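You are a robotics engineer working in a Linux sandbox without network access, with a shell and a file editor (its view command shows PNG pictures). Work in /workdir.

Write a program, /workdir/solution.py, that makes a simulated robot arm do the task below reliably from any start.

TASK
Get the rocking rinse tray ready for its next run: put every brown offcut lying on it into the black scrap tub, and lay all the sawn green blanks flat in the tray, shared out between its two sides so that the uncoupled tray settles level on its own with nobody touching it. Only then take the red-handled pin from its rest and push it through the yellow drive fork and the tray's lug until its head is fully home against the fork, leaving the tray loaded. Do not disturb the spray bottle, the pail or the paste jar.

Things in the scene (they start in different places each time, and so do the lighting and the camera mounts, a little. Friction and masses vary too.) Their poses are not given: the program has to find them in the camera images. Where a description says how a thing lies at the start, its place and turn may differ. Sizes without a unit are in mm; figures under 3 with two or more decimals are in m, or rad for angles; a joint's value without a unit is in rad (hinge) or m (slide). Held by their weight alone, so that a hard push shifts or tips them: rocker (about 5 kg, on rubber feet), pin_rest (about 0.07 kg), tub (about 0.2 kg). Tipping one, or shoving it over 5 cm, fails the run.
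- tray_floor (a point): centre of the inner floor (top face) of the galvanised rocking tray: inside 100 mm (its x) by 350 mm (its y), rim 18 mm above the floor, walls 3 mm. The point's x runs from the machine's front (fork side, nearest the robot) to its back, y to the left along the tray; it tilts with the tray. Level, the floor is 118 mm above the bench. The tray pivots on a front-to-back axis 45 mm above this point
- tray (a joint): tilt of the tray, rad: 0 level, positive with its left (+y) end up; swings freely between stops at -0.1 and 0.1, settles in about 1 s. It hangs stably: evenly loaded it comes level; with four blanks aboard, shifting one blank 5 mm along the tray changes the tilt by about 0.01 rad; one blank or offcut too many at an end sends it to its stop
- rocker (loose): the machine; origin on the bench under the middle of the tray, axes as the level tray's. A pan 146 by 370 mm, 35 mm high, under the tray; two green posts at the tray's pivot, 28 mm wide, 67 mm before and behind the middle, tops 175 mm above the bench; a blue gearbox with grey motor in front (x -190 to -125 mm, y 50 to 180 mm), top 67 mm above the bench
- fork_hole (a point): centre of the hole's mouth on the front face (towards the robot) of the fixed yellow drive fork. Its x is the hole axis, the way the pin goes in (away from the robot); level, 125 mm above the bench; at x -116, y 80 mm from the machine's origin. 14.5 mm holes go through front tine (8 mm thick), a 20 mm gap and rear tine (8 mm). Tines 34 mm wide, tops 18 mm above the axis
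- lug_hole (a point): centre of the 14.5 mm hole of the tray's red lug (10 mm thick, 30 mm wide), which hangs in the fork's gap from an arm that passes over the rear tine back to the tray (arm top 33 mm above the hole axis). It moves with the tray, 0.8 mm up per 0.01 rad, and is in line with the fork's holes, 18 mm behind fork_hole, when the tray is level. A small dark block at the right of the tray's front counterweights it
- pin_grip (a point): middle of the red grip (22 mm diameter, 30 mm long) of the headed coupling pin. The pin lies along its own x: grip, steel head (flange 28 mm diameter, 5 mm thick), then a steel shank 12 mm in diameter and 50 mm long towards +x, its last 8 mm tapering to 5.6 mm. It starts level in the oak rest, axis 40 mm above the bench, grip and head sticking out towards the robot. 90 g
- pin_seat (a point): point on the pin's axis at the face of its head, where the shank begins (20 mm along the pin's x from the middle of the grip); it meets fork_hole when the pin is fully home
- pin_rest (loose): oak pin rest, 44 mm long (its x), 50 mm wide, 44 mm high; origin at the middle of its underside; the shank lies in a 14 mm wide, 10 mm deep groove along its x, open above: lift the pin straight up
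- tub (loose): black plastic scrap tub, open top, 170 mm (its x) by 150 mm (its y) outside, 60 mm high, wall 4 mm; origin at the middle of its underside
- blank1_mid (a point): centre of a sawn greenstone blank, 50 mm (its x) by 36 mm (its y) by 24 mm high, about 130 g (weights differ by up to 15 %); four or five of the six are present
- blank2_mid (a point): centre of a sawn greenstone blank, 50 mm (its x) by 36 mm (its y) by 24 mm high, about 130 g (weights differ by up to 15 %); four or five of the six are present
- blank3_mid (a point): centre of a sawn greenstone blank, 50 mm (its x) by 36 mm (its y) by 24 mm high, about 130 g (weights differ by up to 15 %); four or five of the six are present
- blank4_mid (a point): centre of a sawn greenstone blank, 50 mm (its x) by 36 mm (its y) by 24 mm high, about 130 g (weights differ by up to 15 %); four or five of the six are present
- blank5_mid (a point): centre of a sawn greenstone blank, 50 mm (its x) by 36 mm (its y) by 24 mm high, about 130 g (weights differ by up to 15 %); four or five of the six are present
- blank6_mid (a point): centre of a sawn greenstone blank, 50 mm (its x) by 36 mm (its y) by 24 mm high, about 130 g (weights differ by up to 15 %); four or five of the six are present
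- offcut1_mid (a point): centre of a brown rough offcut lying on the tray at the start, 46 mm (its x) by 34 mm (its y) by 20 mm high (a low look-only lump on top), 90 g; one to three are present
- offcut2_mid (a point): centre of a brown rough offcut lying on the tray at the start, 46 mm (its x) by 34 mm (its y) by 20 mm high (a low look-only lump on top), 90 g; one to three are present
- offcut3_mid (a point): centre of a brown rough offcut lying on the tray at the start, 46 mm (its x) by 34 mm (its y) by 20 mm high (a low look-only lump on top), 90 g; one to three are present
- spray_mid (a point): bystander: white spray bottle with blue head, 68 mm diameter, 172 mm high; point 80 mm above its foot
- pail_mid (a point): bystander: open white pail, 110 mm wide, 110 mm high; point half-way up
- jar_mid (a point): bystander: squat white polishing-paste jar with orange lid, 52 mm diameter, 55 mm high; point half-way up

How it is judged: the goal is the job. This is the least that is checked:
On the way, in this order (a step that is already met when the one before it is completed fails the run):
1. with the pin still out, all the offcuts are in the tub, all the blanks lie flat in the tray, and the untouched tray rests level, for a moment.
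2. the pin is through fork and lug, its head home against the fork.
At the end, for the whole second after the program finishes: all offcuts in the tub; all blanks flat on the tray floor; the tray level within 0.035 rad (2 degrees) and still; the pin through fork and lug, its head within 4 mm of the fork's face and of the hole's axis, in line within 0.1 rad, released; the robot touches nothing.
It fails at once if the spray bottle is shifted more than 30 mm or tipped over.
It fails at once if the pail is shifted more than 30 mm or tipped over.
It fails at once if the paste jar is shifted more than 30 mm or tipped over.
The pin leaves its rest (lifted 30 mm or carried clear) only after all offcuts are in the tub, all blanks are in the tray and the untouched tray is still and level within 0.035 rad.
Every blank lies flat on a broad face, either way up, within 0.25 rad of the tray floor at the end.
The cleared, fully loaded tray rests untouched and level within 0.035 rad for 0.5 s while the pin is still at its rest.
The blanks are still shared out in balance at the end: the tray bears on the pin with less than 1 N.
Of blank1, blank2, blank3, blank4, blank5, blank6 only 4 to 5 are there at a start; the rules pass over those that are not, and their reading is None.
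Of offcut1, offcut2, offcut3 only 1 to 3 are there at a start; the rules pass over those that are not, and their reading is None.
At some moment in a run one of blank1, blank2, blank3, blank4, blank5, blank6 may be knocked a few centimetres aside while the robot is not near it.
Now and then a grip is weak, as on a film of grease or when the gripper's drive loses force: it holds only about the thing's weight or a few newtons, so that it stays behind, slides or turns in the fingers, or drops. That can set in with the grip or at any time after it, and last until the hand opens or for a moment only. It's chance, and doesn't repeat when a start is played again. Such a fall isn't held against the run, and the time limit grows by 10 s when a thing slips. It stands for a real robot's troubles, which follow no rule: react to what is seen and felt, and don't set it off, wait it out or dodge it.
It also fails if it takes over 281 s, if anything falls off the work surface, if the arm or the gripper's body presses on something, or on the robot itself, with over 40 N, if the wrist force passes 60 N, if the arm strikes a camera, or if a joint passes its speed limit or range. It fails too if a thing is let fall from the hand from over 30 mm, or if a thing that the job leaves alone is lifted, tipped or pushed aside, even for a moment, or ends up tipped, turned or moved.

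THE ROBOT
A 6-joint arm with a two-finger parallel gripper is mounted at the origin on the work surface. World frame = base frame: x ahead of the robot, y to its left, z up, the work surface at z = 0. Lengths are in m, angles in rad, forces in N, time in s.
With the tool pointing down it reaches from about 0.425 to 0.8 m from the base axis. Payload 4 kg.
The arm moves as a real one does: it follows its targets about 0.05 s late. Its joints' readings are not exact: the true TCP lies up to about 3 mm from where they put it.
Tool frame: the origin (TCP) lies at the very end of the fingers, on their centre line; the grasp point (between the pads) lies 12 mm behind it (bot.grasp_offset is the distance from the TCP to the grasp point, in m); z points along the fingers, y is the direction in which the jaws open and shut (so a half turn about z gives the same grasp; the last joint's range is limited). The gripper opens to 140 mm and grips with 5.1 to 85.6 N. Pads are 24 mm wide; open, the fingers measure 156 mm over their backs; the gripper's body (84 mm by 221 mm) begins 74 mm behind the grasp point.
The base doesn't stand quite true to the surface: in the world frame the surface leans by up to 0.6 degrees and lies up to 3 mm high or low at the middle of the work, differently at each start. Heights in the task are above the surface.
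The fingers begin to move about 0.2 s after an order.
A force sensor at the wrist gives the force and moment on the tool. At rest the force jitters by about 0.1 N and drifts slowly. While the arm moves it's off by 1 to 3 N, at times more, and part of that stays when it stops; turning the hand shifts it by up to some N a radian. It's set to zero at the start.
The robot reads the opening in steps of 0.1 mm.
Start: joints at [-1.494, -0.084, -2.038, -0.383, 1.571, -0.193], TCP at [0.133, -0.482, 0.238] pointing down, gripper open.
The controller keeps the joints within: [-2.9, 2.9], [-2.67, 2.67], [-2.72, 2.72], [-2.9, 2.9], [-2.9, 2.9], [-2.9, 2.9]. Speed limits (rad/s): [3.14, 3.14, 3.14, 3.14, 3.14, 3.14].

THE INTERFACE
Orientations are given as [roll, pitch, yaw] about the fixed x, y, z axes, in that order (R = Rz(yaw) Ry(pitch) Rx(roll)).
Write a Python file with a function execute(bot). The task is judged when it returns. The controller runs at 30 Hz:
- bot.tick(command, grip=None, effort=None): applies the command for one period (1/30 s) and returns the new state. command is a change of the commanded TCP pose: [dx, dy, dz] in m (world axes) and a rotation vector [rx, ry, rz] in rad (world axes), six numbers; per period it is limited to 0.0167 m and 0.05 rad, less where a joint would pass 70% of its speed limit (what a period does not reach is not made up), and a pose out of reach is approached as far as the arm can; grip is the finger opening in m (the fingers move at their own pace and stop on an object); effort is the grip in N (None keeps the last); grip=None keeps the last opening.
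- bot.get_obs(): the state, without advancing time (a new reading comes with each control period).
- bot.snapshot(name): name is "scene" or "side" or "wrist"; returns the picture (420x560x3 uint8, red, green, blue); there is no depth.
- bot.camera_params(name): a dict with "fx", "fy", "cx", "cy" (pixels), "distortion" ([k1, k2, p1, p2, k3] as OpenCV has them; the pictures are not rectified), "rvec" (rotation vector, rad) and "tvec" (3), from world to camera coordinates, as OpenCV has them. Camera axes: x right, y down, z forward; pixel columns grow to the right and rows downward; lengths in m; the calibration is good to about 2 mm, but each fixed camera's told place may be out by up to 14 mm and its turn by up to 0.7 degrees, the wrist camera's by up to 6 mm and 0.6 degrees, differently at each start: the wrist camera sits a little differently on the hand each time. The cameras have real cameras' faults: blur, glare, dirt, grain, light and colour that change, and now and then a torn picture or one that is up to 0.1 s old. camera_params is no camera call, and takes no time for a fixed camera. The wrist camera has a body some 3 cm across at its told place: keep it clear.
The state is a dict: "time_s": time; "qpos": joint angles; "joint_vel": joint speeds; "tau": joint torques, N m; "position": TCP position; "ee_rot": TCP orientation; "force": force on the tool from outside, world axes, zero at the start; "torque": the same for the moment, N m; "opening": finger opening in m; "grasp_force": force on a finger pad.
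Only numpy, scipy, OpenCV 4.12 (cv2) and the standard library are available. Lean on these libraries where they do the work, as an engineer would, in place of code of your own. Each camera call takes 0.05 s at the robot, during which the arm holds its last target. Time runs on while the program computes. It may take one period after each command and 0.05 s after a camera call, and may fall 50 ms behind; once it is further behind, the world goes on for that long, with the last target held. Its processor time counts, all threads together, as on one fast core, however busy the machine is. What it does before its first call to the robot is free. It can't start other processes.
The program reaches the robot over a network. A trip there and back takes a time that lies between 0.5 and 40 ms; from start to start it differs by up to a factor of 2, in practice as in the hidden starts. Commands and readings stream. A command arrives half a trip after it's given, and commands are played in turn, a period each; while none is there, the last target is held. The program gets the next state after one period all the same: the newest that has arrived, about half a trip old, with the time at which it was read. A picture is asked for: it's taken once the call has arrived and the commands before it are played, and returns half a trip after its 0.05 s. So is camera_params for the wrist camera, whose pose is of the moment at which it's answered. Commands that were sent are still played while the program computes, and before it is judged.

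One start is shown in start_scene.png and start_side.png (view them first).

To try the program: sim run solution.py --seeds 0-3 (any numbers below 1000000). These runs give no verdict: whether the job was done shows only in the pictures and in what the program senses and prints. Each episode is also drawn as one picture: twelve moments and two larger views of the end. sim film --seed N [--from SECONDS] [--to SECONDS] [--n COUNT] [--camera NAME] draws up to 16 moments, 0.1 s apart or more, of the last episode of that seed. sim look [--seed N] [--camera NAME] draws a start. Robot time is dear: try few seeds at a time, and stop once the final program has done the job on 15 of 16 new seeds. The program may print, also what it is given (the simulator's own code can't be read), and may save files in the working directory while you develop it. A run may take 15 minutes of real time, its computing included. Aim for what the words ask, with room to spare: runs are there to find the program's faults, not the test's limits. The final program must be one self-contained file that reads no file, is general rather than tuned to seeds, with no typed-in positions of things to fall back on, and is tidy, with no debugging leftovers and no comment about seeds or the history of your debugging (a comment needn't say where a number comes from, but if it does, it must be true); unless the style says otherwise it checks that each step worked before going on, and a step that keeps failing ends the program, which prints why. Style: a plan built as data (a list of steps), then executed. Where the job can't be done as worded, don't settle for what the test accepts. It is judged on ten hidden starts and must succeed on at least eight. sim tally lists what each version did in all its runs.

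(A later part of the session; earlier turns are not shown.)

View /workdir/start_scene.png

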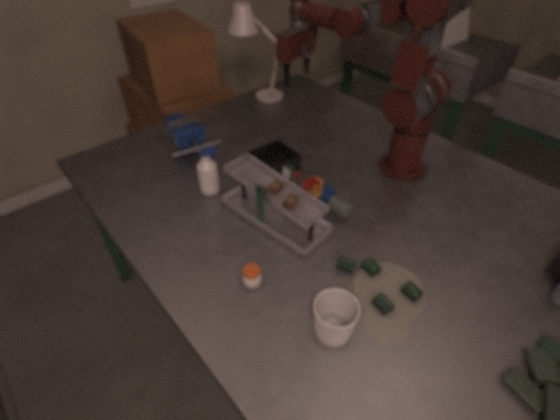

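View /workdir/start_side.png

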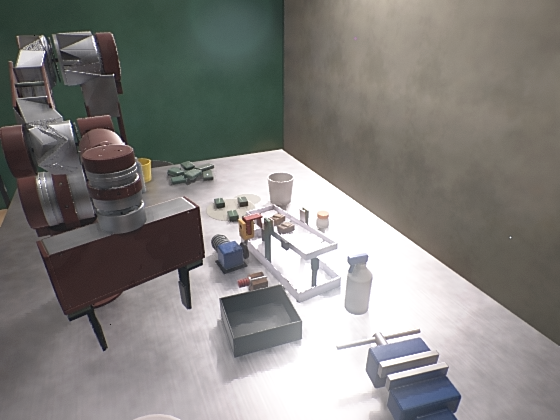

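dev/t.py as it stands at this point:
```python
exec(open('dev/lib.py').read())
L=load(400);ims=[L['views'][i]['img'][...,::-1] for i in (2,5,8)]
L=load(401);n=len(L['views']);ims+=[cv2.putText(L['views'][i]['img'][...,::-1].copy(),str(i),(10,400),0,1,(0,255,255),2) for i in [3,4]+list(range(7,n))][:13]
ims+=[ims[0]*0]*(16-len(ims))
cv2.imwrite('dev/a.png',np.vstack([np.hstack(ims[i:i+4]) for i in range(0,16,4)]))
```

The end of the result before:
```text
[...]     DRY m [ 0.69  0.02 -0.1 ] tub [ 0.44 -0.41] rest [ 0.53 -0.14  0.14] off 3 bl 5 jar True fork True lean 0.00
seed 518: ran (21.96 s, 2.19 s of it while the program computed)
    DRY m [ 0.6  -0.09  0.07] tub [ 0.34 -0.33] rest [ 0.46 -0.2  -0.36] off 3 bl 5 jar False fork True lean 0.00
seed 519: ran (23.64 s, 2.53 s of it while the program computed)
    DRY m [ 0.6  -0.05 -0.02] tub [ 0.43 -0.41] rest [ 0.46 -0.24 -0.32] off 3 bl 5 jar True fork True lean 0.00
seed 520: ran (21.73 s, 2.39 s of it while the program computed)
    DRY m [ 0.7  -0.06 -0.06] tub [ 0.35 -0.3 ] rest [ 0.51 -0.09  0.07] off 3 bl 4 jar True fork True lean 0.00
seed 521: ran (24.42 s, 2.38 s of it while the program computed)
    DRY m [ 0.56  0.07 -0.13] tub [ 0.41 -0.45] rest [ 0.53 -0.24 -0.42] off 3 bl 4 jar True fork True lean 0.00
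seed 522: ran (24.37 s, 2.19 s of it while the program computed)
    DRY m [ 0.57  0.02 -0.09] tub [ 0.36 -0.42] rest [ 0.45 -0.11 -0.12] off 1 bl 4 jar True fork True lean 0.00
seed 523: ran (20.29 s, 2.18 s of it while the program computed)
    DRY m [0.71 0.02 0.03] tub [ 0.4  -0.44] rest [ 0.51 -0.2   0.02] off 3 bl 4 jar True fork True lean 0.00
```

```bash
cd /workdir && grep -E 'fit_pin|fit_mount|find_tub' data/r400.txt; grep find_blocks data/r516.txt | tail -2; cat > dev/t.py <<'E'
exec(open('dev/lib.py').read())
import re
L=load(400);j=fakejob(L);j.pin_untouched=False
for i in range(6):
    for n,p in find_blue_things(L['v'](i),j.machine): j.bystanders[n]=p
l=[l for l in open('data/r400.txt') if 'fit_pin ' in l][0];pin=frame(*eval(re.search(r'\[.*?\]',l)[0]))
print(p6(inv(j.machine)@pin))
O={'tray':outline_points(TRAY,j.tray),'mach':outline_points(MACHINE,j.machine),'tub':outline_points(TUB,j.tub),**j.bystanders}
for roll in (0,-.3,.3,-.6,.6):
  for lean,turn in product((0,.3,.5,-.3),(0,np.pi)):
    hold=frame(roll=roll)@frame(x=1.5*MM-14*MM*abs(lean),pitch=lean,yaw=turn)@DOWN@j.to_fingertips
    print(roll,lean,round(turn),reachable(pin@hold),j.suits_fork(frame(roll=-roll)@hold),{k:round(float(clearance(pin@hold,PIN_OPENING,o))*1e3,1) for k,o in O.items()})
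n=len(L['views']);cv2.imwrite('dev/a.png',np.hstack([L['views'][i]['img'][...,::-1] for i in (0,n-2,n-1)]))
E
python3 dev/t.py
```

View /workdir/dev/a.png

```text
  12.4 v5 fit_mount (array([ 0.5377, -0.0415,  0.0034,  0.0002, -0.0026, -0.035 ]), 0.101, 0.57)
  12.4 v5 find_tub (array([ 0.3762, -0.3788,  0.0029,  0.    ,  0.    ,  3.0543]), 0.75)
  12.4 v5 find_tub (array([ 0.5607, -0.6234,  0.0034,  0.    ,  0.    ,  2.9671]), 0.38)
  12.4 v5 fit_pin_rest (array([ 0.5532, -0.2803,  0.0033,  0.    ,  0.    , -0.0435]), np.float64(0.5))
  12.4 v5 fit_pin_rest (array([ 0.5512, -0.2873,  0.0033,  0.    ,  0.    , -0.1966]), np.float64(0.6538461538461539))
  12.4 v5 fit_pin_rest (array([ 0.5525, -0.2873,  0.0033,  0.    ,  0.    , -0.1684]), np.float64(0.6153846153846154))
  12.4 v5 fit_pin_rest (array([ 0.5532, -0.2747,  0.0033,  0.    ,  0.    , -0.0244]), np.float64(0.5384615384615384))
 121.5 v37 fit_pin (array([ 0.5104, -0.2793,  0.0429,  0.0015, -0.0024, -0.1715]), np.float64(0.03986928588515479), np.float64(0.7222222222222222))
 124.9 v39 fit_pin (array([ 0.5105, -0.2792,  0.0429,  0.0015, -0.0024, -0.1748]), np.float64(0.03986770585782774), np.float64(0.7333333333333333))
 128.2 v41 fit_pin (array([ 0.5105, -0.2794,  0.0429,  0.0015, -0.0024, -0.1716]), np.float64(0.03986146072765999), np.float64(0.7111111111111111))
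  22.6 v12 find_blocks 478,425 y420 h24 s0.86 | 473,334 y330 h24 s0.87 | 627,340 y337 h24 s0.82 | 568,368 y364 h24 s0.85
  22.6 v12 find_blocks 478,424 y420 h24 s0.86 | 469,336 y331 h24 s0.85 | 566,370 y367 h24 s0.77 | 624,339 y336 h50 s0.83
[-0.0189 -0.2387  0.0398 -0.     -0.     -0.1365]
0 0 0 True False {'tray': 0.0, 'mach': 23.6, 'tub': 25.0, 'vice': 25.0, 'spray': 17.1}
0 0 3 True False {'tray': 0.0, 'mach': 23.6, 'tub': 25.0, 'vice': 25.0, 'spray': 25.0}
0 0.3 0 True True {'tray': 0.0, 'mach': 22.7, 'tub': 24.4, 'vice': 25.0, 'spray': 0.0}
0 0.3 3 True False {'tray': 0.0, 'mach': 23.2, 'tub': 20.7, 'vice': 25.0, 'spray': 25.0}
0 0.5 0 True True {'tray': 0.0, 'mach': 22.4, 'tub': 21.1, 'vice': 25.0, 'spray': 0.0}
0 0.5 3 True False {'tray': 0.0, 'mach': 22.7, 'tub': 14.6, 'vice': 25.0, 'spray': 25.0}
0 -0.3 0 True False {'tray': 0.0, 'mach': 23.2, 'tub': 20.1, 'vice': 25.0, 'spray': 25.0}
0 -0.3 3 True False {'tray': 0.0, 'mach': 22.7, 'tub': 24.4, 'vice': 25.0, 'spray': 17.5}
-0.3 0 0 True False {'tray': 0.0, 'mach': 22.7, 'tub': 25.0, 'vice': 25.0, 'spray': 25.0}
-0.3 0 3 True False {'tray': 0.0, 'mach': 22.7, 'tub': 25.0, 'vice': 25.0, 'spray': 25.0}
-0.3 0.3 0 True True {'tray': 0.0, 'mach': 22.5, 'tub': 24.0, 'vice': 25.0, 'spray': 7.7}
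-0.3 0.3 3 True False {'tray': 0.0, 'mach': 21.6, 'tub': 25.0, 'vice': 25.0, 'spray': 25.0}
-0.3 0.5 0 True True {'tray': 0.0, 'mach': 16.0, 'tub': 21.1, 'vice': 25.0, 'spray': 0.0}
-0.3 0.5 3 True False {'tray': 0.0, 'mach': 14.3, 'tub': 21.4, 'vice': 25.0, 'spray': 25.0}
-0.3 -0.3 0 True False {'tray': 0.0, 'mach': 21.6, 'tub': 25.0, 'vice': 25.0, 'spray': 25.0}
-0.3 -0.3 3 False False {'tray': 0.0, 'mach': 22.5, 'tub': 24.0, 'vice': 25.0, 'spray': 25.0}
0.3 0 0 True False {'tray': 4.9, 'mach': 21.7, 'tub': 13.6, 'vice': 25.0, 'spray': 14.9}
0.3 0 3 True False {'tray': 4.9, 'mach': 21.7, 'tub': 13.6, 'vice': 25.0, 'spray': 25.0}
0.3 0.3 0 True True {'tray': 0.3, 'mach': 22.4, 'tub': 20.0, 'vice': 25.0, 'spray': 0.0}
0.3 0.3 3 False False {'tray': 0.6, 'mach': 20.6, 'tub': 10.8, 'vice': 25.0, 'spray': 25.0}
0.3 0.5 0 True True {'tray': 0.0, 'mach': 21.6, 'tub': 22.7, 'vice': 25.0, 'spray': 0.0}
0.3 0.5 3 False False {'tray': 0.6, 'mach': 20.3, 'tub': 5.4, 'vice': 25.0, 'spray': 25.0}
0.3 -0.3 0 True False {'tray': 0.6, 'mach': 20.6, 'tub': 10.8, 'vice': 25.0, 'spray': 25.0}
0.3 -0.3 3 True False {'tray': 0.3, 'mach': 22.4, 'tub': 20.0, 'vice': 25.0, 'spray': 13.4}
-0.6 0 0 True False {'tray': 0.0, 'mach': 17.3, 'tub': 25.0, 'vice': 25.0, 'spray': 25.0}
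-0.6 0 3 True False {'tray': 0.0, 'mach': 17.3, 'tub': 25.0, 'vice': 25.0, 'spray': 25.0}
-0.6 0.3 0 True True {'tray': 0.0, 'mach': 10.7, 'tub': 24.8, 'vice': 25.0, 'spray': 22.7}
-0.6 0.3 3 True False {'tray': 0.0, 'mach': 8.0, 'tub': 25.0, 'vice': 25.0, 'spray': 25.0}
-0.6 0.5 0 True True {'tray': 0.0, 'mach': 2.9, 'tub': 22.6, 'vice': 25.0, 'spray': 11.8}
-0.6 0.5 3 False False {'tray': 0.0, 'mach': 0.0, 'tub': 25.0, 'vice': 25.0, 'spray': 25.0}
-0.6 -0.3 0 True False {'tray': 0.0, 'mach': 8.0, 'tub': 25.0, 'vice': 25.0, 'spray': 25.0}
-0.6 -0.3 3 False False {'tray': 0.0, 'mach': 10.7, 'tub': 24.8, 'vice': 25.0, 'spray': 25.0}
0.6 0 0 True False {'tray': 18.7, 'mach': 25.0, 'tub': 0.5, 'vice': 25.0, 'spray': 18.2}
0.6 0 3 True False {'tray': 18.7, 'mach': 25.0, 'tub': 0.5, 'vice': 25.0, 'spray': 25.0}
0.6 0.3 0 True True {'tray': 15.5, 'mach': 24.5, 'tub': 12.3, 'vice': 25.0, 'spray': 0.0}
0.6 0.3 3 False False {'tray': 13.9, 'mach': 22.4, 'tub': 0.0, 'vice': 25.0, 'spray': 25.0}
0.6 0.5 0 True True {'tray': 9.9, 'mach': 22.8, 'tub': 19.8, 'vice': 25.0, 'spray': 0.0}
0.6 0.5 3 False False {'tray': 12.8, 'mach': 21.4, 'tub': 0.0, 'vice': 25.0, 'spray': 25.0}
0.6 -0.3 0 True False {'tray': 13.9, 'mach': 22.4, 'tub': 0.0, 'vice': 25.0, 'spray': 25.0}
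0.6 -0.3 3 True False {'tray': 15.5, 'mach': 24.5, 'tub': 12.3, 'vice': 25.0, 'spray': 13.4}
```

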